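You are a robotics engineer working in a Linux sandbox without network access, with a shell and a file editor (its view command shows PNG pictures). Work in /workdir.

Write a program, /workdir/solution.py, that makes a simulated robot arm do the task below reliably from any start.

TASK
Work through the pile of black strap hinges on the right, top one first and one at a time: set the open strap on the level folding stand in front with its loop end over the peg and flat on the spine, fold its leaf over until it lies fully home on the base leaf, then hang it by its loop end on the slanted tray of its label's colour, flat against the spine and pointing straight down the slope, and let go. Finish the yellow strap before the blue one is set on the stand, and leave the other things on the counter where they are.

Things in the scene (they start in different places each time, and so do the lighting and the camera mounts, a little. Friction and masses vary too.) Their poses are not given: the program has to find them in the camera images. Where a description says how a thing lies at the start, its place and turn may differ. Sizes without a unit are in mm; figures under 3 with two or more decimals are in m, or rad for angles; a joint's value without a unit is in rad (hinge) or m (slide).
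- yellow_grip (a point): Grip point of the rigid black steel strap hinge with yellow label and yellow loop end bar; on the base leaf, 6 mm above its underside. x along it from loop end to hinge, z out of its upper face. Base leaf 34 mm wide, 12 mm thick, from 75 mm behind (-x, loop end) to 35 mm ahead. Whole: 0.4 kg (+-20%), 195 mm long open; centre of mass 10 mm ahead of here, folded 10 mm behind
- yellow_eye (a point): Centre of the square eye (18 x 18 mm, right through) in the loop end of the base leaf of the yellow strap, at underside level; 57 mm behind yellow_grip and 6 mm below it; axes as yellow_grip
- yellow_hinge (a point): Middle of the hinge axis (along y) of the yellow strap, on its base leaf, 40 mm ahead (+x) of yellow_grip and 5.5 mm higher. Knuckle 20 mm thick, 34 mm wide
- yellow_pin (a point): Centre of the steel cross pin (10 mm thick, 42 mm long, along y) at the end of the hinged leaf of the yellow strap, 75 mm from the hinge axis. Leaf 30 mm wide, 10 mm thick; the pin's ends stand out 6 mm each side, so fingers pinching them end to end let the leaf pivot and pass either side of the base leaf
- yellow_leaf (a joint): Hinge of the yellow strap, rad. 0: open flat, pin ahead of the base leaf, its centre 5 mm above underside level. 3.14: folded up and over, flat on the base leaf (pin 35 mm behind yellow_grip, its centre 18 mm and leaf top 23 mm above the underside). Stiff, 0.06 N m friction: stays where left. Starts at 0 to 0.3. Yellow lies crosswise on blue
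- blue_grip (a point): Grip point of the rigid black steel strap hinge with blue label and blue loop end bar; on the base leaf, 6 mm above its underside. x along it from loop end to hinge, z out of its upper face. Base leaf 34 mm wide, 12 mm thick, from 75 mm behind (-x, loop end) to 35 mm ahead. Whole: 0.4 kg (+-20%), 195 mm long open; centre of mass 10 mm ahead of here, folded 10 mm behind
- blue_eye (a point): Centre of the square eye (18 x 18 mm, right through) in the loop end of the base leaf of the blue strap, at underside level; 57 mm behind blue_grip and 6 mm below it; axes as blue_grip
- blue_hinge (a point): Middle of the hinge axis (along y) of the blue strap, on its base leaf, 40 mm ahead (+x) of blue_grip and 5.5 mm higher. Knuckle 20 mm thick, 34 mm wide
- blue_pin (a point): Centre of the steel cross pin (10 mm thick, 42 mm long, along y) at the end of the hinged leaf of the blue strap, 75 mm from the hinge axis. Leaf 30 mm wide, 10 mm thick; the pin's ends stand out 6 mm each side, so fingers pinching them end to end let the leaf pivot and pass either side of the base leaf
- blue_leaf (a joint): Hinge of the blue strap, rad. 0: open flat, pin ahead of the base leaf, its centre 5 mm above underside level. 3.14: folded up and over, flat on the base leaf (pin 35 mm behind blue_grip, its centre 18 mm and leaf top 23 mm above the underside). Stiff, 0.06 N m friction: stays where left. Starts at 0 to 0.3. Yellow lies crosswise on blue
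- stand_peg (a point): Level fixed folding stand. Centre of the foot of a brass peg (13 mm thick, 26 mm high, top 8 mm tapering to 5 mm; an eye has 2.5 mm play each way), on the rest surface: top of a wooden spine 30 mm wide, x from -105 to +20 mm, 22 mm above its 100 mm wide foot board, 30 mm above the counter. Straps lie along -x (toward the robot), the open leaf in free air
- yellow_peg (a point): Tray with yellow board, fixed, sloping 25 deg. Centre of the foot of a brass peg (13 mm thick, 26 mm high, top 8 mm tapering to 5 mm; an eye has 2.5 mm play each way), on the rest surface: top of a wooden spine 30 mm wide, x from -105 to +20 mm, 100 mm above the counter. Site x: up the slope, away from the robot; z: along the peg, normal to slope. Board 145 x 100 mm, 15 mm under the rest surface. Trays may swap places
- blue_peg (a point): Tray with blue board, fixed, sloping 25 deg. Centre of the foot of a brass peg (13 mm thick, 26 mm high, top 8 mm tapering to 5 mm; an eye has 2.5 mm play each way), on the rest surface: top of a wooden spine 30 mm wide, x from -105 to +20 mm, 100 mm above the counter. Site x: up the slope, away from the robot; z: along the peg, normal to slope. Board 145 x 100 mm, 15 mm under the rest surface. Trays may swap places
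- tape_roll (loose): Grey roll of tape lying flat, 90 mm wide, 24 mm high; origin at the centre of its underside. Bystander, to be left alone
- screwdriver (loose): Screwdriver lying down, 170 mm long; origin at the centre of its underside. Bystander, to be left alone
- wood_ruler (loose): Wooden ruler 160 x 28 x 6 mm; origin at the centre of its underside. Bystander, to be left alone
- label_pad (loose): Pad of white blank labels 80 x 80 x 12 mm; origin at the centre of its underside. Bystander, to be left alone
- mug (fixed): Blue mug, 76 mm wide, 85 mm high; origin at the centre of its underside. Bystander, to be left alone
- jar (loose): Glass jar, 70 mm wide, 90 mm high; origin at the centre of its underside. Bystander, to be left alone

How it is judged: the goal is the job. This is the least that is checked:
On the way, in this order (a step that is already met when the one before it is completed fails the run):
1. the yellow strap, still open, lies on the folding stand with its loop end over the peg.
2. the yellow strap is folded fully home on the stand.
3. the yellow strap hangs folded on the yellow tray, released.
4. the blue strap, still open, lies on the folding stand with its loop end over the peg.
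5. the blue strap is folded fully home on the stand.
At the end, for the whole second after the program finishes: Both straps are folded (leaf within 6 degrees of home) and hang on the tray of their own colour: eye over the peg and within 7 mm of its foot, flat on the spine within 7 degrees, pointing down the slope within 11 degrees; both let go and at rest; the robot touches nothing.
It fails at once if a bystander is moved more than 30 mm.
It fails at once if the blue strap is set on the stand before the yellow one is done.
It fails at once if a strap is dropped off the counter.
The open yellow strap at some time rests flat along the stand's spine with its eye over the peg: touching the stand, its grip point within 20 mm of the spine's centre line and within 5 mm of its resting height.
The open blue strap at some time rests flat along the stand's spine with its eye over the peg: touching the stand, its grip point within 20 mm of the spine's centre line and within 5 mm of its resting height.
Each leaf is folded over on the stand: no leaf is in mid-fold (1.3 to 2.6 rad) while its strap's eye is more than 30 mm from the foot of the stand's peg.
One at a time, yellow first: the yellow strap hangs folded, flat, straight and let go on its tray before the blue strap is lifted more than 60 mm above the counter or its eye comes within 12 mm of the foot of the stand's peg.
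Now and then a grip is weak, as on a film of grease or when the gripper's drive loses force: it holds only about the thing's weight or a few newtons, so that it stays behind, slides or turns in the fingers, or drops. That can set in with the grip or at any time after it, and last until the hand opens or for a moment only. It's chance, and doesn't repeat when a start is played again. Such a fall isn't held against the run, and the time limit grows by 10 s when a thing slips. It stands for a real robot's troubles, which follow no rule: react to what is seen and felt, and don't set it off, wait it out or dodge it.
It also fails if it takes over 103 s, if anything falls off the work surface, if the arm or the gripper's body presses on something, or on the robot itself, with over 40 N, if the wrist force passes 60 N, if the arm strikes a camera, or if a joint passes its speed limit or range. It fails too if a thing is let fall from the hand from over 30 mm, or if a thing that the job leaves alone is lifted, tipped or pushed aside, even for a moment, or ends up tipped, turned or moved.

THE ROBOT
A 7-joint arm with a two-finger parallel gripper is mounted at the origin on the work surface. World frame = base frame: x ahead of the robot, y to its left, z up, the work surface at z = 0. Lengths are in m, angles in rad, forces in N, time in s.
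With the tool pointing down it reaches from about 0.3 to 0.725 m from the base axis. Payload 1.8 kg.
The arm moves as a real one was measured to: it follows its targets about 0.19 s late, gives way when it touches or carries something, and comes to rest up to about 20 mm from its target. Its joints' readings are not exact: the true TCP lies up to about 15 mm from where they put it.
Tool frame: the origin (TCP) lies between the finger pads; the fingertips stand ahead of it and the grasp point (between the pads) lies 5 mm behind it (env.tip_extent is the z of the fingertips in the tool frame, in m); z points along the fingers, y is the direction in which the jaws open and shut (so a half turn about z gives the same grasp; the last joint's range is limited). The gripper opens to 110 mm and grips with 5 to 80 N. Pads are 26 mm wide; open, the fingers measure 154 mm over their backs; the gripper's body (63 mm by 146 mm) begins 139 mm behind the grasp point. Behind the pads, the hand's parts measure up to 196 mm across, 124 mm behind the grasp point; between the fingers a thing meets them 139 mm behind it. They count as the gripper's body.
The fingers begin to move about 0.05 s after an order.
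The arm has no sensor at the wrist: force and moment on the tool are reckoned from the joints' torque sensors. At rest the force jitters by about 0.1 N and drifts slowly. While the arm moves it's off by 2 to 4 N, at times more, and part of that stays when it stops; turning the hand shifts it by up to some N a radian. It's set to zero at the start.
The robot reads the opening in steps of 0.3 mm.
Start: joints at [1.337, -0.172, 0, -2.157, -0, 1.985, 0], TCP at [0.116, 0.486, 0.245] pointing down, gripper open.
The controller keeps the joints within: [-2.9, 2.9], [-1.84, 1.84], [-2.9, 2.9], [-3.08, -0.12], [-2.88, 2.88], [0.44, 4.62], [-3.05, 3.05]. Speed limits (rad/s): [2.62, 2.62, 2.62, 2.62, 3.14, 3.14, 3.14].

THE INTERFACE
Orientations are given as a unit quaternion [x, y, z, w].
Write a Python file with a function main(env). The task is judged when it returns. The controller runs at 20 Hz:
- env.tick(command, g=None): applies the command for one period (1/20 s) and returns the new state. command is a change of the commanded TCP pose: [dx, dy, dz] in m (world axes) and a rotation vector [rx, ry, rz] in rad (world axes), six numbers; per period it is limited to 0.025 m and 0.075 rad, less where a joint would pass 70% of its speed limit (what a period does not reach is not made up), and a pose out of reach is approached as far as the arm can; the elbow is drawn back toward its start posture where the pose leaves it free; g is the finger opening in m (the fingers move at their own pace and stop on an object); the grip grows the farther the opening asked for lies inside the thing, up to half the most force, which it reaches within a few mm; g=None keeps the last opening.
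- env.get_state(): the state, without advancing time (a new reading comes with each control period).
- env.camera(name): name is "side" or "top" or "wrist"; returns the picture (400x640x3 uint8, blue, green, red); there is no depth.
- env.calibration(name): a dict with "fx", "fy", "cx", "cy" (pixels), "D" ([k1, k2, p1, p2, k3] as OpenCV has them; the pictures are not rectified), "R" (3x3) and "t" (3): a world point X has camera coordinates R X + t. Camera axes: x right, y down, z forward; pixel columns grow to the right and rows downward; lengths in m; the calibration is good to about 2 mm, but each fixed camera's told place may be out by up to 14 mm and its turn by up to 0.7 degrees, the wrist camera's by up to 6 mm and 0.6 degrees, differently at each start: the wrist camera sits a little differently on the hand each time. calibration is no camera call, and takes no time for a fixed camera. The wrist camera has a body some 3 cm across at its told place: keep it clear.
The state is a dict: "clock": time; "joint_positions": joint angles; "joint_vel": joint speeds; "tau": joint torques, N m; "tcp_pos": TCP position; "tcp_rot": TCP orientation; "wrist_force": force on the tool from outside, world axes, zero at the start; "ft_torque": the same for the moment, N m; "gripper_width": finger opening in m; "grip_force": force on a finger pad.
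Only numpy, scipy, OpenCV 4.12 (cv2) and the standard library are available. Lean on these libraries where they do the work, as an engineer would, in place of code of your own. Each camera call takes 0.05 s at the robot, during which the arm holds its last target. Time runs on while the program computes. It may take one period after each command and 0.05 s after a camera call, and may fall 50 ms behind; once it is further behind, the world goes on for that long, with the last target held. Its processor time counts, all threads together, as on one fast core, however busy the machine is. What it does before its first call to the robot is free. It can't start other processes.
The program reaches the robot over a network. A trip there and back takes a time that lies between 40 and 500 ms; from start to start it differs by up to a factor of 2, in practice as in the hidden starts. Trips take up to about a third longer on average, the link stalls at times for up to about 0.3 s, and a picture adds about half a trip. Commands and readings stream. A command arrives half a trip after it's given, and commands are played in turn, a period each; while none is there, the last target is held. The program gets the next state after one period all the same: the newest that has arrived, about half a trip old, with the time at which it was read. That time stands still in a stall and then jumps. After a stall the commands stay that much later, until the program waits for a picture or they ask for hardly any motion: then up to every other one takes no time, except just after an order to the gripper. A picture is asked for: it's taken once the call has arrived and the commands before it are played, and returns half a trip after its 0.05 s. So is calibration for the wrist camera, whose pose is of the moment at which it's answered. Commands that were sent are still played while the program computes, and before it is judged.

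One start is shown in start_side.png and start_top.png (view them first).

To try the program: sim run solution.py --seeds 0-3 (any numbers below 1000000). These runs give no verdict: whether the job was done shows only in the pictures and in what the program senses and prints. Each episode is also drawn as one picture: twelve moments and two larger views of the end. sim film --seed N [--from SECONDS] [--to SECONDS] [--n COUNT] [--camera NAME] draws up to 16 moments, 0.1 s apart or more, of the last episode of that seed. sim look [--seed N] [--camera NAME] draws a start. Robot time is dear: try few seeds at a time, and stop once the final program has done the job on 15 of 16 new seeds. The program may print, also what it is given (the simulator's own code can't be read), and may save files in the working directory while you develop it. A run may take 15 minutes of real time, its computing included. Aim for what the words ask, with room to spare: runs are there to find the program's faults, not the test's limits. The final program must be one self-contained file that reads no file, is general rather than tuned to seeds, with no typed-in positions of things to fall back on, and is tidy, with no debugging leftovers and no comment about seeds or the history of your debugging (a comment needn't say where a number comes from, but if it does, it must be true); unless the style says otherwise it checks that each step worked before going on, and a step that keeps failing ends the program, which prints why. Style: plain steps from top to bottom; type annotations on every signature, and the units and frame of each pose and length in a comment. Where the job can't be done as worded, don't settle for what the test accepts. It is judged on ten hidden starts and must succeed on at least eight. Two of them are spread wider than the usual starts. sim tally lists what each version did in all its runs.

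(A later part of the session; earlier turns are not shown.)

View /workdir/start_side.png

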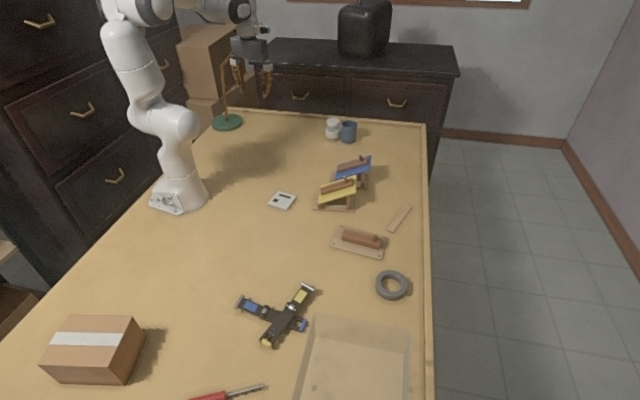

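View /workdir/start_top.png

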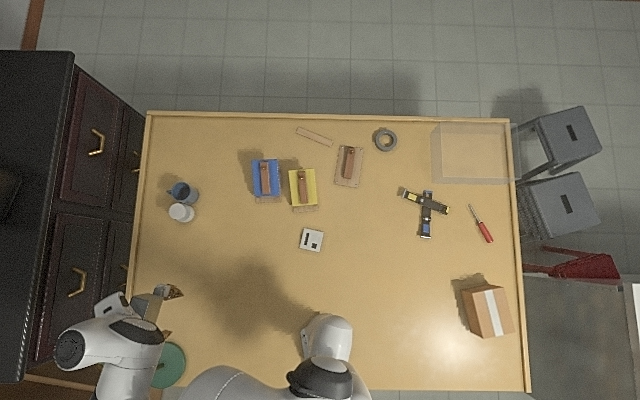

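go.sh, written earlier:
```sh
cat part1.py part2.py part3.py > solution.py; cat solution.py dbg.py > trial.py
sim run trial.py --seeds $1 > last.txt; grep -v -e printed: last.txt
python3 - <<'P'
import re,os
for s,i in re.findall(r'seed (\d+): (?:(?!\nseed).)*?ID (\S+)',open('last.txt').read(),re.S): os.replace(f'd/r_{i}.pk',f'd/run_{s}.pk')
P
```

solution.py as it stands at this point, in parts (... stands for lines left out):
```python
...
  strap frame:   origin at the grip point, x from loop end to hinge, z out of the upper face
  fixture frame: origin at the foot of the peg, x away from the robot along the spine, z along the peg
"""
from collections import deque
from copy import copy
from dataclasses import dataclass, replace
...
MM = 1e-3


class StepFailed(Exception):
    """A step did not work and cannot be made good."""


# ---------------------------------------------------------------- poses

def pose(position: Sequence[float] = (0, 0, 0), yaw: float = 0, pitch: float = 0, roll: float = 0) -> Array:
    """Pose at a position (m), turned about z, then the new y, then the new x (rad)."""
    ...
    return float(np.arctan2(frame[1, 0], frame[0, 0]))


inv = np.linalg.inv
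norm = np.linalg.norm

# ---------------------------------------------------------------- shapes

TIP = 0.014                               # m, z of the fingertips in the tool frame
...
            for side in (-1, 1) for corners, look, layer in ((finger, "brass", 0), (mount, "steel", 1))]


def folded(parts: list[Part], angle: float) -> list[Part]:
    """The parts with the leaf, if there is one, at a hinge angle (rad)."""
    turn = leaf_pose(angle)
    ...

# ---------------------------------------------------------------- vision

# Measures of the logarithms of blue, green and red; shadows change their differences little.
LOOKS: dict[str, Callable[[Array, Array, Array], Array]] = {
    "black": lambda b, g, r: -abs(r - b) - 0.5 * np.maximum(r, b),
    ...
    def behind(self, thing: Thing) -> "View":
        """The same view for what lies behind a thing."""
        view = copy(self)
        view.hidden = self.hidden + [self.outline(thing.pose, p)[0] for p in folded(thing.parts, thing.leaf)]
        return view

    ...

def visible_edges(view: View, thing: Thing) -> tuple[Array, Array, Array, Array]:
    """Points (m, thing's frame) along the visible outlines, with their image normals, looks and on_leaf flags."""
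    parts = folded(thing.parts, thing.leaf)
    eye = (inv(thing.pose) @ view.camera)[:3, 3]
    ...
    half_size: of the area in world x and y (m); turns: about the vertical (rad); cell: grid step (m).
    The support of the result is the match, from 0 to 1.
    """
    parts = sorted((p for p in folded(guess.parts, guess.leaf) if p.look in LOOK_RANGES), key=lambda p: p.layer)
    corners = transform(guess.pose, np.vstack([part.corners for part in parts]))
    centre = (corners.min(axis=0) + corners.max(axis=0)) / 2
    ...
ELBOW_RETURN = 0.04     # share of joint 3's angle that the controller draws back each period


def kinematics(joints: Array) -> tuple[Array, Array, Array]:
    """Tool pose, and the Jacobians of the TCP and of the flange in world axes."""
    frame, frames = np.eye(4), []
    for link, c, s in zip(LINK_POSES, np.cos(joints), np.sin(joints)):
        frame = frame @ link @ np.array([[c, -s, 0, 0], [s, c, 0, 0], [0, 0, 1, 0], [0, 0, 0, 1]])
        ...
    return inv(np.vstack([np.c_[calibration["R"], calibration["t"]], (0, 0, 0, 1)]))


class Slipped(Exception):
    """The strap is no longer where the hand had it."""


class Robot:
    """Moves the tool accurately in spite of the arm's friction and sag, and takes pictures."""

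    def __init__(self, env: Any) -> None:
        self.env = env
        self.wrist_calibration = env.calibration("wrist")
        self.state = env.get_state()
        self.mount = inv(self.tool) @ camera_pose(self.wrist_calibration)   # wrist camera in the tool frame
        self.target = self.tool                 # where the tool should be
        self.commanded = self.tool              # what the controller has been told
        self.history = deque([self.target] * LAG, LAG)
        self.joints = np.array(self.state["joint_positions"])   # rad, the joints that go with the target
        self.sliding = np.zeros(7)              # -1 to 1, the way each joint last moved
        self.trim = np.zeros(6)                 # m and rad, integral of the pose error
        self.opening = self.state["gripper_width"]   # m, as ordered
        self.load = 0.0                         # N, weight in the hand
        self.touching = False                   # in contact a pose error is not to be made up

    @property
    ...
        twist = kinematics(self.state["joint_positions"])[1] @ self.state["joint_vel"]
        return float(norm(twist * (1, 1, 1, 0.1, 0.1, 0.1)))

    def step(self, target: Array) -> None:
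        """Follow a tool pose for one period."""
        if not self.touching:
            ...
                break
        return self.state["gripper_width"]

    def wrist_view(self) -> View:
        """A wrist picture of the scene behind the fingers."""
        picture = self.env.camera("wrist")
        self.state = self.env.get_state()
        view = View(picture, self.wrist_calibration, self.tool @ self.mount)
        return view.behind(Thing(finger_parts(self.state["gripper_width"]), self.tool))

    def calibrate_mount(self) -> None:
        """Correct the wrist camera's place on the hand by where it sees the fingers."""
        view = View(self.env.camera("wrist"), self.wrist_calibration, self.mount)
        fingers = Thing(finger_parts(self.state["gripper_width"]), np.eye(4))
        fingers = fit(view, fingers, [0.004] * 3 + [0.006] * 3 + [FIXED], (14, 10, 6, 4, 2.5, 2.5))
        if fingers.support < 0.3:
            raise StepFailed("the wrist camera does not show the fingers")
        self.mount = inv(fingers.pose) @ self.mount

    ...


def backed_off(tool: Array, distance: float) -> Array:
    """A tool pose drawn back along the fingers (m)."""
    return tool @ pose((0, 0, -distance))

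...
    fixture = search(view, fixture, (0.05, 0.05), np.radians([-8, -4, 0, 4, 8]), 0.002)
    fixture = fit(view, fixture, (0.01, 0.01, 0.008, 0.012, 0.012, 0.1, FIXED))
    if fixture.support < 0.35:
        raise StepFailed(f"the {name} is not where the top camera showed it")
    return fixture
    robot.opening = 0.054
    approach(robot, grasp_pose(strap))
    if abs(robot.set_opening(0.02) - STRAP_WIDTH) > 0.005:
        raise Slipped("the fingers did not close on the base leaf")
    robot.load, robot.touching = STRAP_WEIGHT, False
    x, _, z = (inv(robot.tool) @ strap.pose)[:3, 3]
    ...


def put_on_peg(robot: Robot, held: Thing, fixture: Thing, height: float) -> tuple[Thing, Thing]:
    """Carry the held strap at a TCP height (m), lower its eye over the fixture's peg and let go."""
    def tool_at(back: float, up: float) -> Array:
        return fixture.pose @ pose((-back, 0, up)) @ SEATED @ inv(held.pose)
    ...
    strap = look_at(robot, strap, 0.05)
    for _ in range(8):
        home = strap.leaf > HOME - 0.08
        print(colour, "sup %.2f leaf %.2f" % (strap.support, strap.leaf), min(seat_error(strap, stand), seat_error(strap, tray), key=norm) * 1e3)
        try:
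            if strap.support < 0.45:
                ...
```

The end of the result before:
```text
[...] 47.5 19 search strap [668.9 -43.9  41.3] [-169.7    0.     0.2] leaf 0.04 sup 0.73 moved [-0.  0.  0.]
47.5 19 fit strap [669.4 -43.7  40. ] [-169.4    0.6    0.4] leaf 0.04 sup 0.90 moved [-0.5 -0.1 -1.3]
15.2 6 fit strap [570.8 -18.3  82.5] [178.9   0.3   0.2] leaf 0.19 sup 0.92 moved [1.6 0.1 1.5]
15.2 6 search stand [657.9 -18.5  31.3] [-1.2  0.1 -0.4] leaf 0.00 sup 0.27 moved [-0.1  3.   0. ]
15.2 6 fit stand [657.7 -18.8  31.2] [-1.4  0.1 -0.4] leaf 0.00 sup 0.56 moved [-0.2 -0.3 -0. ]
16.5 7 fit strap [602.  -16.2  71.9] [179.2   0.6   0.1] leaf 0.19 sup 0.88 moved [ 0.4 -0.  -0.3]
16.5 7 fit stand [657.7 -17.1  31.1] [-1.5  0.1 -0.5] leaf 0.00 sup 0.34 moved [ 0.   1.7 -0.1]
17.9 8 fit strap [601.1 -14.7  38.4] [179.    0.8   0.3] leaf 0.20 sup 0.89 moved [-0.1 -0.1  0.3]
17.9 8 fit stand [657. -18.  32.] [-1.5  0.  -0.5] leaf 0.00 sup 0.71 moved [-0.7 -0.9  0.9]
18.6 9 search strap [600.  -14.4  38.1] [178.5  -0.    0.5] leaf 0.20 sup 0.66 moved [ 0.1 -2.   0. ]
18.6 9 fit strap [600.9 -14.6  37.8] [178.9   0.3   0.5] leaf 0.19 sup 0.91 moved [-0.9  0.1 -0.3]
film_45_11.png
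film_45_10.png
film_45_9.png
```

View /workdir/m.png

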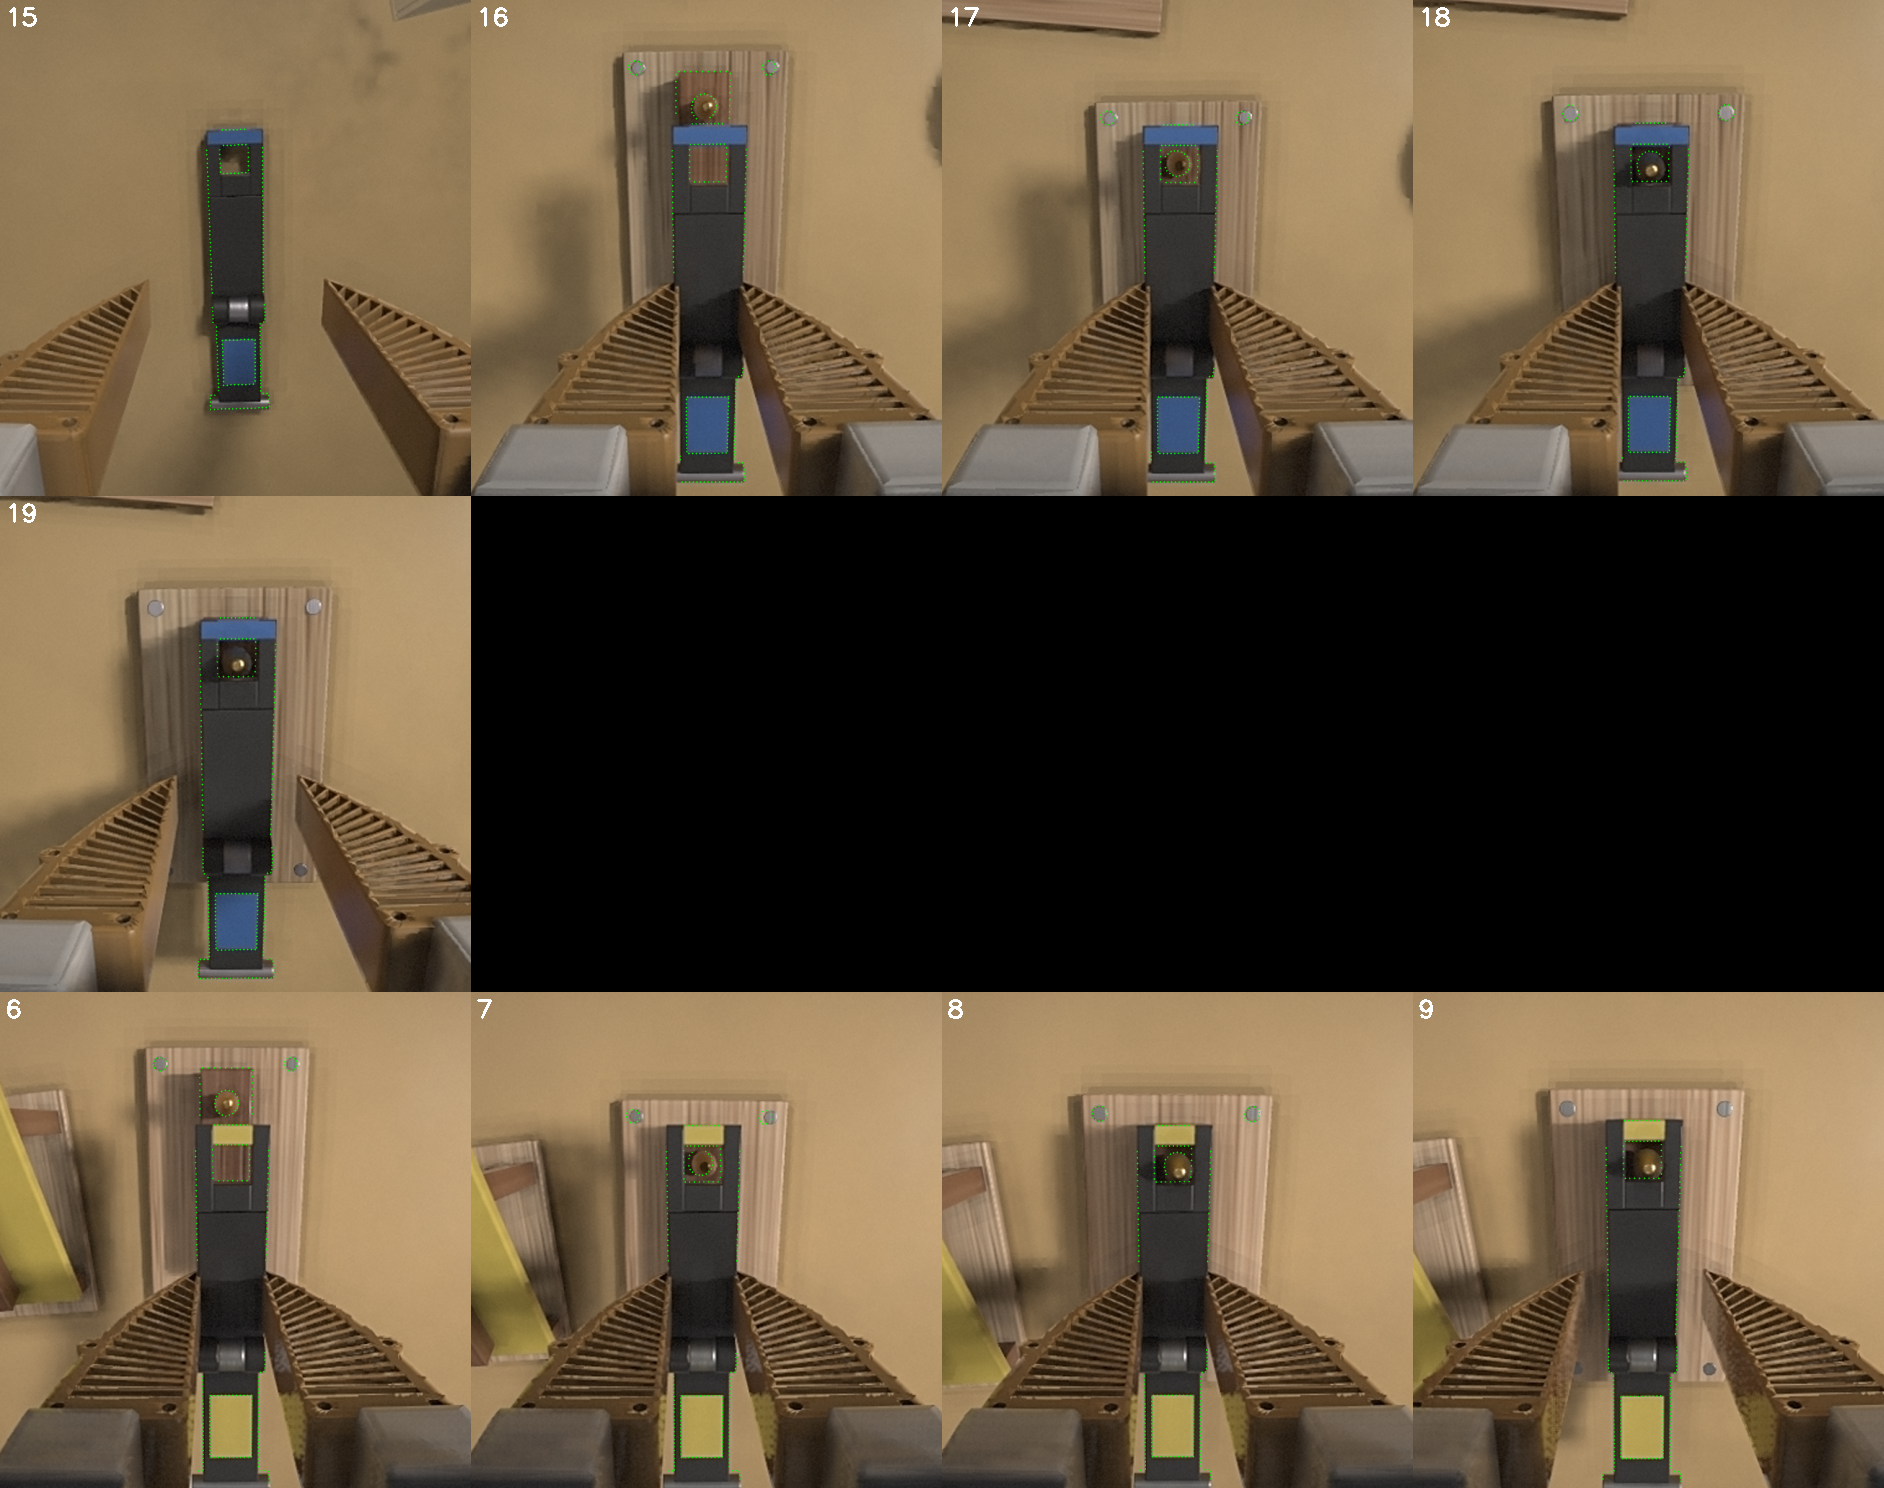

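```bash
cd /workdir; python3 - <<'E'
s=open('part1.py').read()
s=s.replace('''MM = 1e-3


class StepFailed(Exception):
    """A step did not work and cannot be made good."""
''','''MM = 1e-3
inv = np.linalg.inv
norm = np.linalg.norm


class Mishap(Exception):
    """A step went wrong, and the strap has to be found again."""


class GiveUp(Exception):
    """The job cannot go on."""
''').replace('''inv = np.linalg.inv
norm = np.linalg.norm

# ---------------------------------------------------------------- shapes''','''def azimuth(tool: Array) -> float:
    """Direction of a pose's origin from the robot's base (rad)."""
    return float(np.arctan2(tool[1, 3], tool[0, 3]))


def wrist_turn(tool: Array) -> float:
    """How far a tool pose is turned from facing away from the base (rad, -pi to pi)."""
    return (heading(tool) - azimuth(tool) + np.pi) % (2 * np.pi) - np.pi


# ---------------------------------------------------------------- shapes''')
s=s.replace("from collections import deque","from collections import Counter, deque")
s=s.replace("def folded(","def with_leaf_at(").replace("folded(thing.parts","with_leaf_at(thing.parts").replace("folded(guess.parts","with_leaf_at(guess.parts")
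s=s.replace('''# Measures of the''','''FIXED = 1e-6    # spread of a quantity that a fit is not to change

# Measures of the''')
open('part1.py','w').write(s)

s=open('part2.py').read()
s=s.replace('''class Slipped(Exception):
    """The strap is no longer where the hand had it."""


''','')
a=s.index("    def step(self");b=s.index("    def wrist_view")
s=s[:a]+'''    @property
    def width(self) -> float:
        """The measured finger opening (m)."""
        return self.state["gripper_width"]

    def step(self, target: Array) -> None:
        """Follow a tool pose for one period, and watch for a lost strap or an obstacle."""
        if not self.touching:
            pace = norm(difference(target, self.history[0])[:3]) / (LAG * PERIOD)
            error = np.clip(difference(self.history[0], self.tool), -TRIM_LIMIT / 2, TRIM_LIMIT / 2)
            self.trim += 0.055 * error / (1 + (max(pace, self.speed) / 0.03) ** 2)
            self.trim = np.clip(self.trim, -TRIM_LIMIT, TRIM_LIMIT)
        self.target = target
        self.history.append(target)
        aim = displaced(target, self.trim)

        # Ask for the aim plus the stretch of the arm's springs that friction, sag, load and inertia take up.
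        reached, at_tcp, at_flange = kinematics(self.joints)
        inverse = np.linalg.pinv(at_tcp)
        elbow = (np.eye(7) - inverse @ at_tcp)[:, 2] * ELBOW_RETURN * self.joints[2]
        motion = inverse @ difference(aim, reached) - elbow
        self.joints += motion
        self.sliding = np.clip(self.sliding + motion / 0.0005, -1, 1)
        torque = JOINT_FRICTION * self.sliding - JOINT_SAG + at_tcp[2] * self.load
        stretch = at_tcp @ np.linalg.solve(JOINT_STIFFNESS + at_flange.T @ FLANGE_STIFFNESS @ at_flange, torque)
        acceleration = (target - 2 * self.history[-2] + self.history[-3])[:3, 3] / PERIOD ** 2
        stretch[:3] += INERTIA * np.clip(acceleration, -2, 2)

        # Stay within what the controller carries out in one period.
        change = difference(displaced(aim, stretch), self.commanded)
        change /= max(1, norm(change[:3]) / 0.024, norm(change[3:]) / 0.072, abs(inverse @ change).max() / 0.085)
        self.commanded = displaced(self.commanded, change)
        self.state = self.env.tick(change, self.opening)

        self.forces.append(self.state["wrist_force"])
        if self.load and self.width < EMPTY_WIDTH:
            self.load = 0.0
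            raise Mishap("it slipped out of the fingers")
        if norm(self.forces[-1] - self.forces[0]) > BLOCKED_FORCE and self.forces[-1][2] > self.forces[0][2]:
            self.forces.clear()
            self.target = self.tool
            self.history.extend([self.target] * LAG)
            raise Mishap("the hand met an obstacle")

    def move(self, *waypoints: Array, speed: float = 0.27) -> None:
        """Move through tool poses at a mean speed (m/s); each leg starts while the one before slows down."""
        start, legs, begin = self.target, [], 0.0
        for before, after in zip((start, *waypoints), waypoints):
            change = difference(after, before)
            turn = wrist_turn(after) - wrist_turn(before) + azimuth(after) - azimuth(before)
            if abs(turn - change[5]) > np.pi:   # the short way round leads past the last joint's limit
                change[3:] *= 1 - 2 * np.pi / norm(change[3:])
            length = norm(change[:3])
            duration = max(length / speed, np.sqrt(6 * length), norm(change[3:]) / 0.8, 0.2)
            if legs:
                begin += legs[-1][2] - 0.5 * min(duration, legs[-1][2])
            legs.append((change, begin, duration))
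        for now in np.arange(PERIOD, begin + legs[-1][2] + PERIOD, PERIOD):
            target = start
            for change, begin, duration in legs:
                target = displaced(target, change * ease((now - begin) / duration))
            self.step(target)

    def hold_until(self, condition: Callable[[], bool], timeout: float) -> bool:
        """Hold the target until a condition is met or a time (s) has passed; tell whether it was met."""
        for _ in range(round(timeout / PERIOD)):
            if condition():
                return True
            self.step(self.target)
        return condition()

    def settle(self, tolerance: float = 0.012) -> None:
        """Give the tool time to come to rest within a tolerance (m) of its target."""
        for _ in range(LAG - 2):
            self.step(self.target)
        self.hold_until(lambda: self.speed < 0.012 and norm((self.target - self.tool)[:3, 3]) < tolerance, 1.5)

    def grip(self, size: float, squeeze: float) -> bool:
        """Close on a thing of a size (m), asking for a squeeze (m) less; tell whether it is there."""
        self.opening = size - squeeze
        self.hold_until(lambda: self.width < size - 0.001, 1.5)
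        self.step(self.target)
        self.step(self.target)
        return abs(self.width - size) < 0.006 and self.state["grip_force"] > 1

    def release(self, opening: float) -> None:
        """Open the fingers to at least nearly an opening (m)."""
        self.opening, self.load = opening, 0.0
        if not self.hold_until(lambda: self.width > opening - 0.003, 2.0):
            raise Mishap("the fingers did not open")
        self.touching = False

'''+s[b:]
s=s.replace("raise StepFailed","raise GiveUp").replace('finger_parts(self.state["gripper_width"])','finger_parts(self.width)').replace('self.opening = self.state["gripper_width"]   # m, as ordered','self.opening = self.width               # m, as ordered')
s=s.replace("        self.touching = False                   # in","        self.forces = deque(maxlen=20)          # N, world axes, the last second's wrist forces\n        self.touching = False                   # in")
s=s.replace('''

def kinematics''','''TRIM_LIMIT = np.array([0.012] * 3 + [0.06] * 3)   # m and rad
EMPTY_WIDTH = 0.026     # m, fingers this close hold no strap
BLOCKED_FORCE = 25.0    # N, rise of the wrist force within a second that means an obstacle


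def kinematics''',1)
e=s.index("def ease");ease=s[e:];s=s[:e].rstrip()+"\n";s=s.replace("class Robot:",ease+"\n\nclass Robot:")
open('part2.py','w').write(s)
E
cat > part3.py <<'E'


# ---------------------------------------------------------------- finding things

CLEAR_HEIGHT = 0.18     # m, TCP height at which a held strap passes over the trays
LOW_HEIGHT = 0.09       # m, TCP height at which it passes over the stand
FACING_DOWN = pose(yaw=np.pi, roll=np.pi)   # tool in the strap frame, camera over the loop end
SEATED = pose(yaw=np.pi) @ pose(-EYE)       # strap in the fixture frame, eye at the foot of the peg
ALL_ROUND = np.radians(np.arange(0, 360, 7.5))
SMALL_TURNS = np.radians([-10, -5, 0, 5, 10])
SURE, LIKELY = 0.7, 0.5                     # support of a strap's fit that needs no second try, and the least


def backed_off(tool: Array, distance: float) -> Array:
    """A tool pose drawn back along the fingers (m)."""
    return tool @ pose((0, 0, -distance))


def lifted(tool: Array, height: float) -> Array:
    """A tool pose drawn back along the fingers to at least a height (m)."""
    return backed_off(tool, max(height - tool[2, 3], 0) / -tool[2, 2])


def grasp_pose(strap: Thing, tips: float = -0.004) -> Array:
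    """Tool pose that holds the base leaf at the centre of mass, the fingertips at a z (m) of the strap frame."""
    along = -0.008 if strap.leaf > 2 else 0.010   # m, strap frame
    tool = strap.pose @ pose((along, 0, tips + TIP)) @ FACING_DOWN
    yaw = azimuth(tool) + np.clip(wrist_turn(tool), -2.85, 2.85)
    pitch = np.clip(-np.arcsin(tool[2, 0]), -0.55, 0.55)
    return pose(tool[:3, 3], yaw, pitch, np.pi)


def seat_error(strap: Array, fixture: Thing) -> Array:
    """A strap pose's eye relative to the foot of the peg (m) and its turn from straight (rad), fixture frame."""
    return difference(inv(fixture.pose) @ strap @ inv(SEATED), np.eye(4))


def is_seated(strap: Array, fixture: Thing) -> bool:
    """Whether a strap at this pose lies flat along the spine with its eye over the peg."""
    return bool((abs(seat_error(strap, fixture)) < (0.010, 0.010, 0.010, 0.1, 0.1, 0.14)).all())


def find_things(view: View) -> tuple[Thing, dict[str, Thing], dict[str, Thing]]:
    """Rough poses of the stand, the trays and the straps, each searched for in its part of the counter."""
    ahead = np.radians(np.arange(-45, 46, 7.5))
    trays, straps = {}, {}
    for colour in ("yellow", "blue"):
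        tray = Thing(fixture_parts(colour), pose((0.6, 0.25, TRAY_HEIGHT), pitch=-TRAY_SLOPE))
        trays[colour] = search(view, tray, (0.25, 0.4), ahead, 0.004)
    view = view.behind(trays["yellow"]).behind(trays["blue"])
    stand = search(view, Thing(fixture_parts(None), pose((0.6, 0, STAND_HEIGHT))), (0.22, 0.3), ahead, 0.004)
    for colour, height in (("yellow", 0.018), ("blue", 0.006)):
        strap = Thing(strap_parts(colour), pose((0.5, -0.3, height)), 0.15)
        straps[colour] = search(view, strap, (0.25, 0.32), ALL_ROUND, 0.004)
    return stand, trays, straps


def go_above(robot: Robot, fixture: Thing) -> None:
    """Bring the hand to where the wrist camera sees the whole stand or tray."""
    robot.move(fixture.pose @ pose((-0.07, 0, 0.14), roll=np.pi))
    robot.settle()


def survey(robot: Robot, fixture: Thing, name: str) -> None:
    """Measure the stand or a tray with the wrist camera."""
    for _ in range(3):
        go_above(robot, fixture)
        view = robot.wrist_view()
        found = search(view, fixture, (0.06, 0.06), SMALL_TURNS, 0.002)
        found = fit(view, found, (0.01, 0.01, 0.008, 0.012, 0.012, 0.1, FIXED))
        fixture.pose = found.pose
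        if found.support > 0.4:
            return
    raise GiveUp(f"the {name} was not found")


def hover_over(robot: Robot, strap: Thing, distance: float) -> None:
    """Bring the open hand to a distance (m) above where it would grip the strap."""
    robot.opening = 0.09
    hover = backed_off(grasp_pose(strap), distance)
    robot.move(lifted(robot.target, min(CLEAR_HEIGHT, robot.target[2, 3] + 0.15)), lifted(hover, CLEAR_HEIGHT), hover)
    robot.settle()


def lying_poses(view: View, strap: Thing) -> list[Thing]:
    """The strap at the same place in the picture, but higher or lower and tilted in various ways."""
    ray = (view.camera - strap.pose)[:3, 3]
    return [replace(strap, pose=pose(ray / ray[2] * rise) @ strap.pose @ pose(pitch=pitch, roll=roll))
            for rise in (0, 0.02, 0.045) for pitch in (-0.4, -0.2, 0, 0.2, 0.4) for roll in (-0.4, 0, 0.4)]


def look_at(robot: Robot, strap: Thing, slide: float) -> Thing:
    """Measure a strap that should lie within a distance (m) of where it is thought to be."""
    view = robot.wrist_view()
    rough = search(view, strap, (slide, slide), SMALL_TURNS, 0.002)
    found = fit(view, rough, (0.01, 0.01, 0.006, 0.015, 0.02, 0.1, 0.15))
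    if found.support < SURE:
        guesses = lying_poses(view, rough) + [replace(strap, leaf=angle) for angle in np.linspace(0, np.pi, 22)]
        other = best_fit(view, guesses, (0.01, 0.01, 0.015, 0.1, 0.1, 0.1, 0.15))
        if other.support > found.support + 0.08:
            found = other
    if found.support < LIKELY:
        raise Mishap("it is not where it should be")
    return found


def find_fallen(robot: Robot, strap: Thing, from_top: bool) -> Thing:
    """Search around the hand for a lost strap, or over the whole counter with the top camera."""
    robot.opening = 0.11
    if from_top:
        robot.move(lifted(robot.target, 0.25), robot.start)
        centre, half_size = (0.5, 0.0), (0.3, 0.6)   # m, world x and y
    else:
        centre, half_size = robot.tool[:2, 3], (0.2, 0.25)
        robot.move(lifted(robot.target, CLEAR_HEIGHT), pose((*(centre * 0.92), 0.25), azimuth(robot.tool), roll=np.pi))
    robot.settle()
    view = robot.top_view() if from_top else robot.wrist_view()
    strap = search(view, replace(strap, pose=pose((*centre, 0.012))), half_size, ALL_ROUND, 0.004)
    hover_over(robot, strap, 0.13)
    return look_at(robot, strap, 0.05)


# ---------------------------------------------------------------- handling a strap

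STRAP_WEIGHT = 4.0      # N
STRAP_WIDTH = 0.034     # m
PIN_LENGTH = 0.042      # m
HOME = np.pi            # rad, hinge angle of a folded leaf


def approach(robot: Robot, grasp: Array, opening: float) -> None:
    """Bring the fingers, at an opening (m), to a grasp pose: from above unless they are at its level."""
    robot.opening = opening
    if (inv(grasp) @ robot.target)[2, 3] < -0.03:
        robot.move(backed_off(grasp, 0.025), speed=0.1)
        robot.settle(0.004)
        robot.touching = True
        robot.move(grasp, speed=0.04)
        robot.settle()
    else:
        robot.move(grasp)
        robot.settle(0.0035)
        robot.touching = True


def pick_up(robot: Robot, strap: Thing, on_spine: bool) -> Thing:
    """Grip the base leaf, deeper if a spine leaves room; return the strap with its pose in the tool frame."""
    approach(robot, grasp_pose(strap, -0.010 if on_spine else -0.004), 0.054)
    if not robot.grip(STRAP_WIDTH, 0.014):
        raise Mishap("the fingers did not close on the base leaf")
    robot.load, robot.touching = STRAP_WEIGHT, False
    x, _, z = (inv(robot.tool) @ strap.pose)[:3, 3]
    return replace(strap, pose=pose((x, 0, z)) @ inv(FACING_DOWN))


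def look_at_held(robot: Robot, held: Thing, fixture: Thing, first: bool = False) -> Array:
    """Measure the held strap (tool frame) and the fixture under it in one picture; return the strap's world pose."""
    view = robot.wrist_view()
    strap = fit(view, replace(held, pose=robot.tool @ held.pose), (0.006, 0.001, 0.004, 0.015, 0.08, 0.015, 0.03))
    if strap.support < SURE:
        slips = [pose((0, 0, z), pitch=turn) for z in (0, 0.008) for turn in np.radians(np.arange(-28, 29, 7))]
        guesses = [strap] + [replace(held, pose=robot.tool @ slip @ held.pose) for slip in slips]
        strap = best_fit(view, guesses, (0.01, 0.001, 0.006, 0.015, 0.1, 0.015, 0.1))
    held.pose, held.leaf = inv(robot.tool) @ strap.pose, strap.leaf
    if strap.support < LIKELY or abs(held.pose[2, 0]) > np.sin(np.radians(20)):
        raise Mishap("it has turned in the fingers")

    view = view.behind(strap)
    spread = (0.005, 0.005, 0.002, 0.006, 0.006, 0.01, FIXED)
    if first:
        found = fit(view, search(view, fixture, (0.02, 0.02), np.zeros(1), 0.0015), spread)
    else:
        found = fit(view, fixture, spread, (5, 4, 2.5, 2.5))
    if found.support > 0.3:
        fixture.pose = found.pose
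    return strap.pose


def put_on_peg(robot: Robot, held: Thing, fixture: Thing, height: float) -> Thing:
    """Carry the held strap at a TCP height (m), lower its eye over the fixture's peg and let go."""
    def tool_at(back: float, up: float) -> Array:
        """Tool pose that puts the eye this far (m) short of and above the foot of the peg."""
        return fixture.pose @ pose((-back, 0, up)) @ SEATED @ inv(held.pose)

    hover = tool_at(0.03, 0.042)   # the peg shows beyond the loop end
    robot.move(lifted(robot.target, max(height, robot.target[2, 3] + 0.04)), lifted(hover, height), hover)
    robot.settle()
    look_at_held(robot, held, fixture, first=True)
    for _ in range(3):
        for _ in range(3):
            robot.move(tool_at(0, PEG_HEIGHT + 0.008))
            robot.settle(0.002)
            if norm(seat_error(look_at_held(robot, held, fixture), fixture)[:2]) < 0.003:
                break
        robot.touching = True
        robot.move(tool_at(0, -0.003), speed=0.045)
        robot.settle()
        if is_seated(look_at_held(robot, held, fixture), fixture):
            robot.release(0.062)
            return replace(held, pose=fixture.pose @ SEATED)
        robot.touching = False
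        robot.move(backed_off(robot.target, PEG_HEIGHT + 0.011))
        look_at_held(robot, held, fixture, first=True)
    raise Mishap("its eye does not go over the peg")


def fold(robot: Robot, strap: Thing) -> Thing:
    """Pinch the pin lightly, lead it around the hinge and press the leaf home."""
    def tool_at(angle: float) -> Array:
        """Tool pose with the pin 10 mm up the pads at a hinge angle (rad)."""
        pin = transform(leaf_pose(angle), OPEN_PIN)
        return strap.pose @ pose(pin + (0, 0, TIP - 0.010)) @ FACING_DOWN

    approach(robot, tool_at(strap.leaf), 0.062)
    if robot.grip(PIN_LENGTH, 0.0028):
        sweep = HOME + 0.08 - strap.leaf
        for share in np.linspace(0, 1, int(10 + 16 * sweep)):
            robot.step(tool_at(strap.leaf + sweep * (1 - np.cos(np.pi * share)) / 2))
        robot.settle()
    kept_pin = robot.state["grip_force"] > 1
    robot.release(0.056)
    if not kept_pin:
        hover_over(robot, strap, 0.11)
    return replace(strap, leaf=HOME)


def empty_hand(robot: Robot, spot: Array) -> None:
    """Open the hand; a strap that is still in it is first laid down at a tool pose."""
    robot.touching = False
    if robot.load:
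        robot.move(lifted(robot.target, CLEAR_HEIGHT), lifted(spot, CLEAR_HEIGHT), backed_off(spot, 0.07))
        robot.touching = True
        robot.move(spot, speed=0.05)
        robot.settle()
    robot.release(0.054)


# ---------------------------------------------------------------- the job

def next_step(strap: Thing, stand: Thing, tray: Thing) -> str:
    """What a strap that lies as measured needs next."""
    if is_seated(strap.pose, stand):
        return "hang" if strap.leaf > HOME - 0.06 else "fold"
    if strap.leaf < HOME - 0.09:
        return "set on the stand"
    return "done" if is_seated(strap.pose, tray) else "hang"


def finish_strap(robot: Robot, colour: str, strap: Thing, stand: Thing, tray: Thing) -> None:
    """Set a strap on the stand, fold it and hang it, looking after each step at how it lies."""
    pile = grasp_pose(strap, 0.0)
    tries: Counter[str] = Counter()
    step, searches = "look", 0
    while step != "done":
        tries[step] += 1
        if tries[step] > (6 if step == "find" else 4):
            raise GiveUp(f"the step '{step}' keeps failing for the {colour} strap")
        try:
            if step == "look":
                hover_over(robot, strap, 0.075)
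                strap = look_at(robot, strap, 0.05)
                pile = grasp_pose(strap, 0.0)
            elif step == "set on the stand":
                height = LOW_HEIGHT if strap.pose[1, 3] < stand.pose[1, 3] + 0.02 else CLEAR_HEIGHT
                strap = put_on_peg(robot, pick_up(robot, strap, False), stand, height)
                strap = look_at(robot, strap, 0.01)
            elif step == "fold":
                strap = fold(robot, strap)
                strap = look_at(robot, strap, 0.01)
            elif step == "hang":
                strap = put_on_peg(robot, pick_up(robot, strap, is_seated(strap.pose, stand)), tray, CLEAR_HEIGHT)
                robot.move(backed_off(robot.target, 0.06))
                robot.settle()
                strap = look_at(robot, strap, 0.01)
            elif step == "find":
                empty_hand(robot, pile)
                searches += 1
                strap = find_fallen(robot, strap, from_top=searches % 2 == 0)
            step, searches = next_step(strap, stand, tray), 0
        except Mishap as mishap:
            print(f"{colour} strap, step '{step}': {mishap}")
            step = "find"


def main(env: Any) -> None:
    """Find everything, then finish the yellow strap and the blue one."""
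    robot = Robot(env)
    try:
        stand, trays, straps = find_things(robot.top_view())
        left, right = sorted(trays, key=lambda colour: -trays[colour].pose[1, 3])
        go_above(robot, trays[left])
        robot.calibrate_mount()
        survey(robot, trays[left], f"{left} tray")
        survey(robot, trays[right], f"{right} tray")
        survey(robot, stand, "stand")
        for colour in ("yellow", "blue"):
            finish_strap(robot, colour, straps[colour], stand, trays[colour])
            print(f"The {colour} strap hangs folded on its tray.")
    except (GiveUp, Mishap) as reason:
        print(f"Stopped: {reason}.")
E
sed -i 's|        self.target = self.tool                 # where|        self.start = self.tool                  # out of the top camera'"'"'s way\n&|' part2.py
cat >> dbg.py <<'E'
_ns=next_step;_bf=best_fit;_lah=look_at_held
def next_step(strap,stand,tray):
    r=_ns(strap,stand,tray);print('  ->',r,'sup %.2f leaf %.2f'%(strap.support,strap.leaf),min(seat_error(strap.pose,stand),seat_error(strap.pose,tray),key=norm)*1e3);return r
def best_fit(view,gs,sp):
    global fit
    f=fit;fit=_fit
    try: r=_bf(view,gs,sp)
    finally: fit=f
    _rec('fit',view,gs[0],r,(sp,));print('  best_fit',_desc(r));return r
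E
cat > inj.py <<'E'

# test harness only: open the fingers for a moment some time after the n-th grip
_g=Robot.grip;_st=Robot.step;_I=dict(n=0,k=None)
def _grip(self,size,sq):
    r=_g(self,size,sq);_I['n']+=1
    if 'plan' not in _I:
        rng=np.random.default_rng(int(float(_id[0])*1e4)+SALT);w=rng.choice(WHICH);_I['plan']=(w,int(rng.uniform(*{1:(.5,5),2:(.5,2.5),3:(.5,5.5)}[(w-1)%3+1])*20));_p('plan',_I['plan'])
    if _I['n']==_I['plan'][0]: _I['k']=_I['plan'][1];_I['size']=size
    return r
def _step2(self,T):
    o=self.opening
    if _I['k'] is not None:
        _I['k']-=1
        if _I['k']==0: print('DROP',self.tool[:3,3]*1e3)
        if -7<_I['k']<=0 : self.opening=max(o,_I['size']+.003)
    try: _st(self,T)
    finally: self.opening=o
Robot.grip=_grip;Robot.step=_step2
_fs=finish_strap
def finish_strap(robot,colour,*a):
    _fs(robot,colour,*a)
    if _I['k'] is not None: raise GiveUp('test over')
E
sed -i 's/cat solution.py dbg.py > trial.py/cat solution.py dbg.py > trial.py; [ -n "$2" ] \&\& (echo "$2"; cat inj.py) >> trial.py/' go.sh
bash go.sh 12-19 "SALT=0;WHICH=[1,2,3,3]" | grep -v -e drawn -e ID
```

```text
seed 12: ran (35.93 s, 0.27 s of it while the program computed)
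  peaks (forces smoothed over 0.04 s; joint_speed as a share of its limit): {'wrist_N': 9.43, 'joint_speed': 0.4}
    10.7   -> set on the stand sup 0.78 leaf 0.24 [   24.5  -172.9   -18.7     2.6     0.4 -1902.8]
    plan (np.int64(3), 88)
    20.4   -> fold sup 0.88 leaf 0.23 [  0.7  -1.6  -0.8   1.7 -14.7  -2.6]
    25.9   -> hang sup 0.85 leaf 3.14 [  1.4  -1.3  -1.2  -0.4 -18.5  -5. ]
    32.1 DROP [636.5 227.3  96.3]
    32.8   best_fit [628.4 225.7  84.7] [-173.6   27.     0.7] leaf 3.15 sup 0.89
    34.5   -> done sup 0.83 leaf 3.11 [-0.9 -0.3  1.   4.8 -3.4  8.5]
    34.5 Stopped: test over.
seed 13: ran (35.68 s, 0.15 s of it while the program computed)
  peaks (forces smoothed over 0.04 s; joint_speed as a share of its limit): {'wrist_N': 10.76, 'joint_speed': 0.48}
    10.2   -> set on the stand sup 0.79 leaf 0.24 [   86.9  -296.3   -18.2     0.9    -0.9 -1680.7]
    plan (np.int64(3), 106)
    19.6   -> fold sup 0.90 leaf 0.23 [  0.3  -1.2  -1.2  -0.1 -11.9  -2. ]
    25.4   -> hang sup 0.84 leaf 3.14 [  1.2  -0.2  -0.7  -5.5 -19.4  28.5]
    32.7 DROP [525.4 403.3  92.4]
    34.2   -> done sup 0.88 leaf 3.13 [-2.6  0.4  2.7  1.5 -7.9  9.8]
    34.2 Stopped: test over.
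seed 14: ran (42.29 s, 0.41 s of it while the program computed)
  peaks (forces smoothed over 0.04 s; joint_speed as a share of its limit): {'wrist_N': 11.03, 'joint_speed': 0.52}
    9.6   -> set on the stand sup 0.79 leaf 0.13 [ -128.8  -226.9   -19.7     3.7    -6.2 -1209.8]
    plan (np.int64(1), 30)
    13.3 DROP [ 587.1 -130.4   92.1]
    13.9 yellow strap, step 'set on the stand': it slipped out of the fingers
    17.9   best_fit [ 585.3 -104.7   42.6] [-179.1   18.5   -0.3] leaf 0.05 sup 0.83
    17.9   -> set on the stand sup 0.83 leaf 0.05 [ -48.7  -11.8   20.3   -3.7 -323.8  -64.1]
    26.5   -> fold sup 0.85 leaf 0.01 [ 1.8 -1.6 -2.  -3.9 -9.6  5.4]
    32.0   -> hang sup 0.81 leaf 3.14 [  1.7  -1.3  -2.1  -4.5 -14.6   2.2]
    40.9   -> done sup 0.88 leaf 3.13 [-2.1 -0.2  2.3  5.3 -6.2 -1.5]
    40.9 Stopped: test over.
seed 15: ran (42.78 s, 0.27 s of it while the program computed)
  peaks (forces smoothed over 0.04 s; joint_speed as a share of its limit): {'wrist_N': 9.76, 'joint_speed': 0.47}
    12.1   -> set on the stand sup 0.79 leaf 0.13 [   94.5  -785.9  -145.3  -355.5   332.8 -1614.1]
    plan (np.int64(1), 81)
    18.8 DROP [516.9 -94.7  83.1]
    19.4 yellow strap, step 'set on the stand': it slipped out of the fingers
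    23.5   -> fold sup 0.83 leaf 0.02 [ 0.9 -3.6 -6.6 -2.1 -2.6 14.4]
    30.9   -> hang sup 0.84 leaf 3.14 [  1.9  -0.8  -2.5  -5.3 -10.3  12.4]
    41.4   -> done sup 0.83 leaf 3.13 [-3.1  0.7  0.5 35.5 -5.5  2.7]
    41.4 Stopped: test over.
seed 16: ran (51.65 s, 0.5 s of it while the program computed)
  peaks (forces smoothed over 0.04 s; joint_speed as a share of its limit): {'wrist_N': 8.24, 'joint_speed': 0.53}
    10.7   -> set on the stand sup 0.75 leaf 0.00 [ -295.3  -369.    -21.6    -9.5    -8.5 -1784.8]
    plan (np.int64(1), 13)
    13.4 DROP [ 421.4 -399.    55.4]
    14.2 yellow strap, step 'set on the stand': it slipped out of the fingers
    18.7   best_fit [ 454.  -378.5   15.8] [100.1  11.9   6.2] leaf 0.28 sup 0.74
    18.7   -> set on the stand sup 0.74 leaf 0.28 [ -237.8  -344.    -14.1  -239.    -92.4 -1467.2]
    28.0   -> fold sup 0.92 leaf 0.23 [  0.6  -1.3  -0.8  -1.2 -14.6   9.1]
    33.4   -> hang sup 0.83 leaf 3.15 [  1.7  -0.7  -1.6  -6.5 -20.4 -19.5]
    35.1 yellow strap, step 'hang': it slipped out of the fingers
    39.1   -> hang sup 0.84 leaf 3.14 [ -0.3  -3.3  -8.9  -2.1   1.7 -21.6]
    50.2   -> done sup 0.90 leaf 3.14 [-2.9 -1.5  1.7  4.7 -3.7 -6.9]
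    50.2 Stopped: test over.
seed 17: ran (76.22 s, 2.16 s of it while the program computed)
  peaks (forces smoothed over 0.04 s; joint_speed as a share of its limit): {'wrist_N': 21.14, 'joint_speed': 0.56}
    10.2   -> set on the stand sup 0.76 leaf 0.16 [ -337.4  -612.9   -40.9    -0.6     3.  -2110.2]
    plan (np.int64(3), 29)
    18.7   best_fit [619.9 139.1  90.3] [179.9  15.8   0.3] leaf 0.26 sup 0.83
    18.7 yellow strap, step 'set on the stand': it has turned in the fingers
    31.5   best_fit [ 429.4 -399.3   22.3] [57.3 17.6  1.9] leaf 0.29 sup 0.77
    31.5   -> set on the stand sup 0.69 leaf -0.02 [ -312.   -585.3   -53.8    -2.2    -7.2 -2151.2]
    35.2 yellow strap, step 'set on the stand': it slipped out of the fingers
    41.3   best_fit [ 433.1 -401.    23.1] [56.7 17.5  0.9] leaf 0.30 sup 0.78
    41.3   -> set on the stand sup 0.78 leaf 0.30 [ -309.1  -587.6   -21.8  -333.9  -160.6 -2139. ]
    46.1 DROP [ 513.  -197.7  101.1]
    46.7 yellow strap, step 'set on the stand': it slipped out of the fingers
    51.2   best_fit [551.6 -59.5  23.3] [134.7  22.9   0.2] leaf 0.50 sup 0.87
    51.2   -> set on the stand sup 0.87 leaf 0.50 [-134.2 -246.   -11.8 -323.6   37.2 -744.5]
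    56.8   best_fit [614.5 140.3 110.4] [179.6   2.6   0.6] leaf 0.52 sup 0.85
    61.9   best_fit [616.2 137.9  93.7] [179.7   9.4   0.1] leaf 0.53 sup 0.86
    61.9 yellow strap, step 'set on the stand': it has turned in the fingers
    74.5   best_fit [ 425.6 -402.2   20.6] [60.3 16.7  2.8] leaf 0.25 sup 0.77
    74.5   -> set on the stand sup 0.77 leaf 0.25 [ -313.7  -590.7   -25.   -331.7  -127.3 -2082.2]
    74.5 Stopped: the step 'set on the stand' keeps failing for the yellow strap.
seed 18: stopped at 123.01 s: out of time (123.01 s)
  peaks (forces smoothed over 0.04 s; joint_speed as a share of its limit): {'wrist_N': 22.98, 'joint_speed': 0.57}
    11.6   -> set on the stand sup 0.77 leaf 0.09 [  -55.4  -481.6   -77.7  -430.    290.9 -1976.3]
    plan (np.int64(3), 87)
    14.4 yellow strap, step 'set on the stand': it slipped out of the fingers
    20.4   -> set on the stand sup 0.73 leaf 0.11 [  -58.9  -481.8   -81.6  -426.7   292.4 -1984.4]
    30.3   -> fold sup 0.84 leaf 0.11 [ -0.5  -1.1  -2.1  -1.5 -10.    2.7]
    36.3   -> hang sup 0.84 leaf 3.14 [  1.1  -0.7  -2.2  -5.1 -11.9 -36.6]
    36.9 DROP [637.6 -29.4  40.8]
    43.4 yellow strap, step 'hang': the hand met an obstacle
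    54.7   -> hang sup 0.71 leaf 3.16 [  -60.   -465.7   -79.9  -444.9   275.2 -2074.5]
    65.6 yellow strap, step 'hang': the hand met an obstacle
    77.2   -> hang sup 0.73 leaf 3.16 [  -51.4  -475.    -83.5  -421.8   293.2 -1962.7]
    89.9 yellow strap, step 'hang': the hand met an obstacle
    101.1   -> hang sup 0.74 leaf 3.16 [  -54.9  -468.4   -81.3  -427.4   289.1 -1988.3]
    112.6 yellow strap, step 'hang': the hand met an obstacle
seed 19: ran (46.92 s, 0.09 s of it while the program computed)
  peaks (forces smoothed over 0.04 s; joint_speed as a share of its limit): {'wrist_N': 10.13, 'joint_speed': 0.47}
    10.8   -> set on the stand sup 0.81 leaf 0.03 [  -97.7  -538.2   -18.2    -3.8    -2.5 -2015.2]
    plan (np.int64(1), 20)
    14.2 DROP [ 502.5 -394.1   89.8]
    14.9 yellow strap, step 'set on the stand': it slipped out of the fingers
    20.3   -> set on the stand sup 0.75 leaf -0.11 [  -49.8  -402.5   -28.7    -3.2    -3.2 -1365.6]
    30.1   -> fold sup 0.87 leaf -0.02 [ 0.6 -1.1 -1.9 -1.7  0.9  1.5]
    35.8   -> hang sup 0.83 leaf 3.14 [  0.7  -0.3  -3.3  -0.4 -11.1  18.1]
    45.5   -> done sup 0.85 leaf 3.14 [-2.7 -0.   1.6 34.2 -8.4 -2. ]
    45.5 Stopped: test over.
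8 run
```

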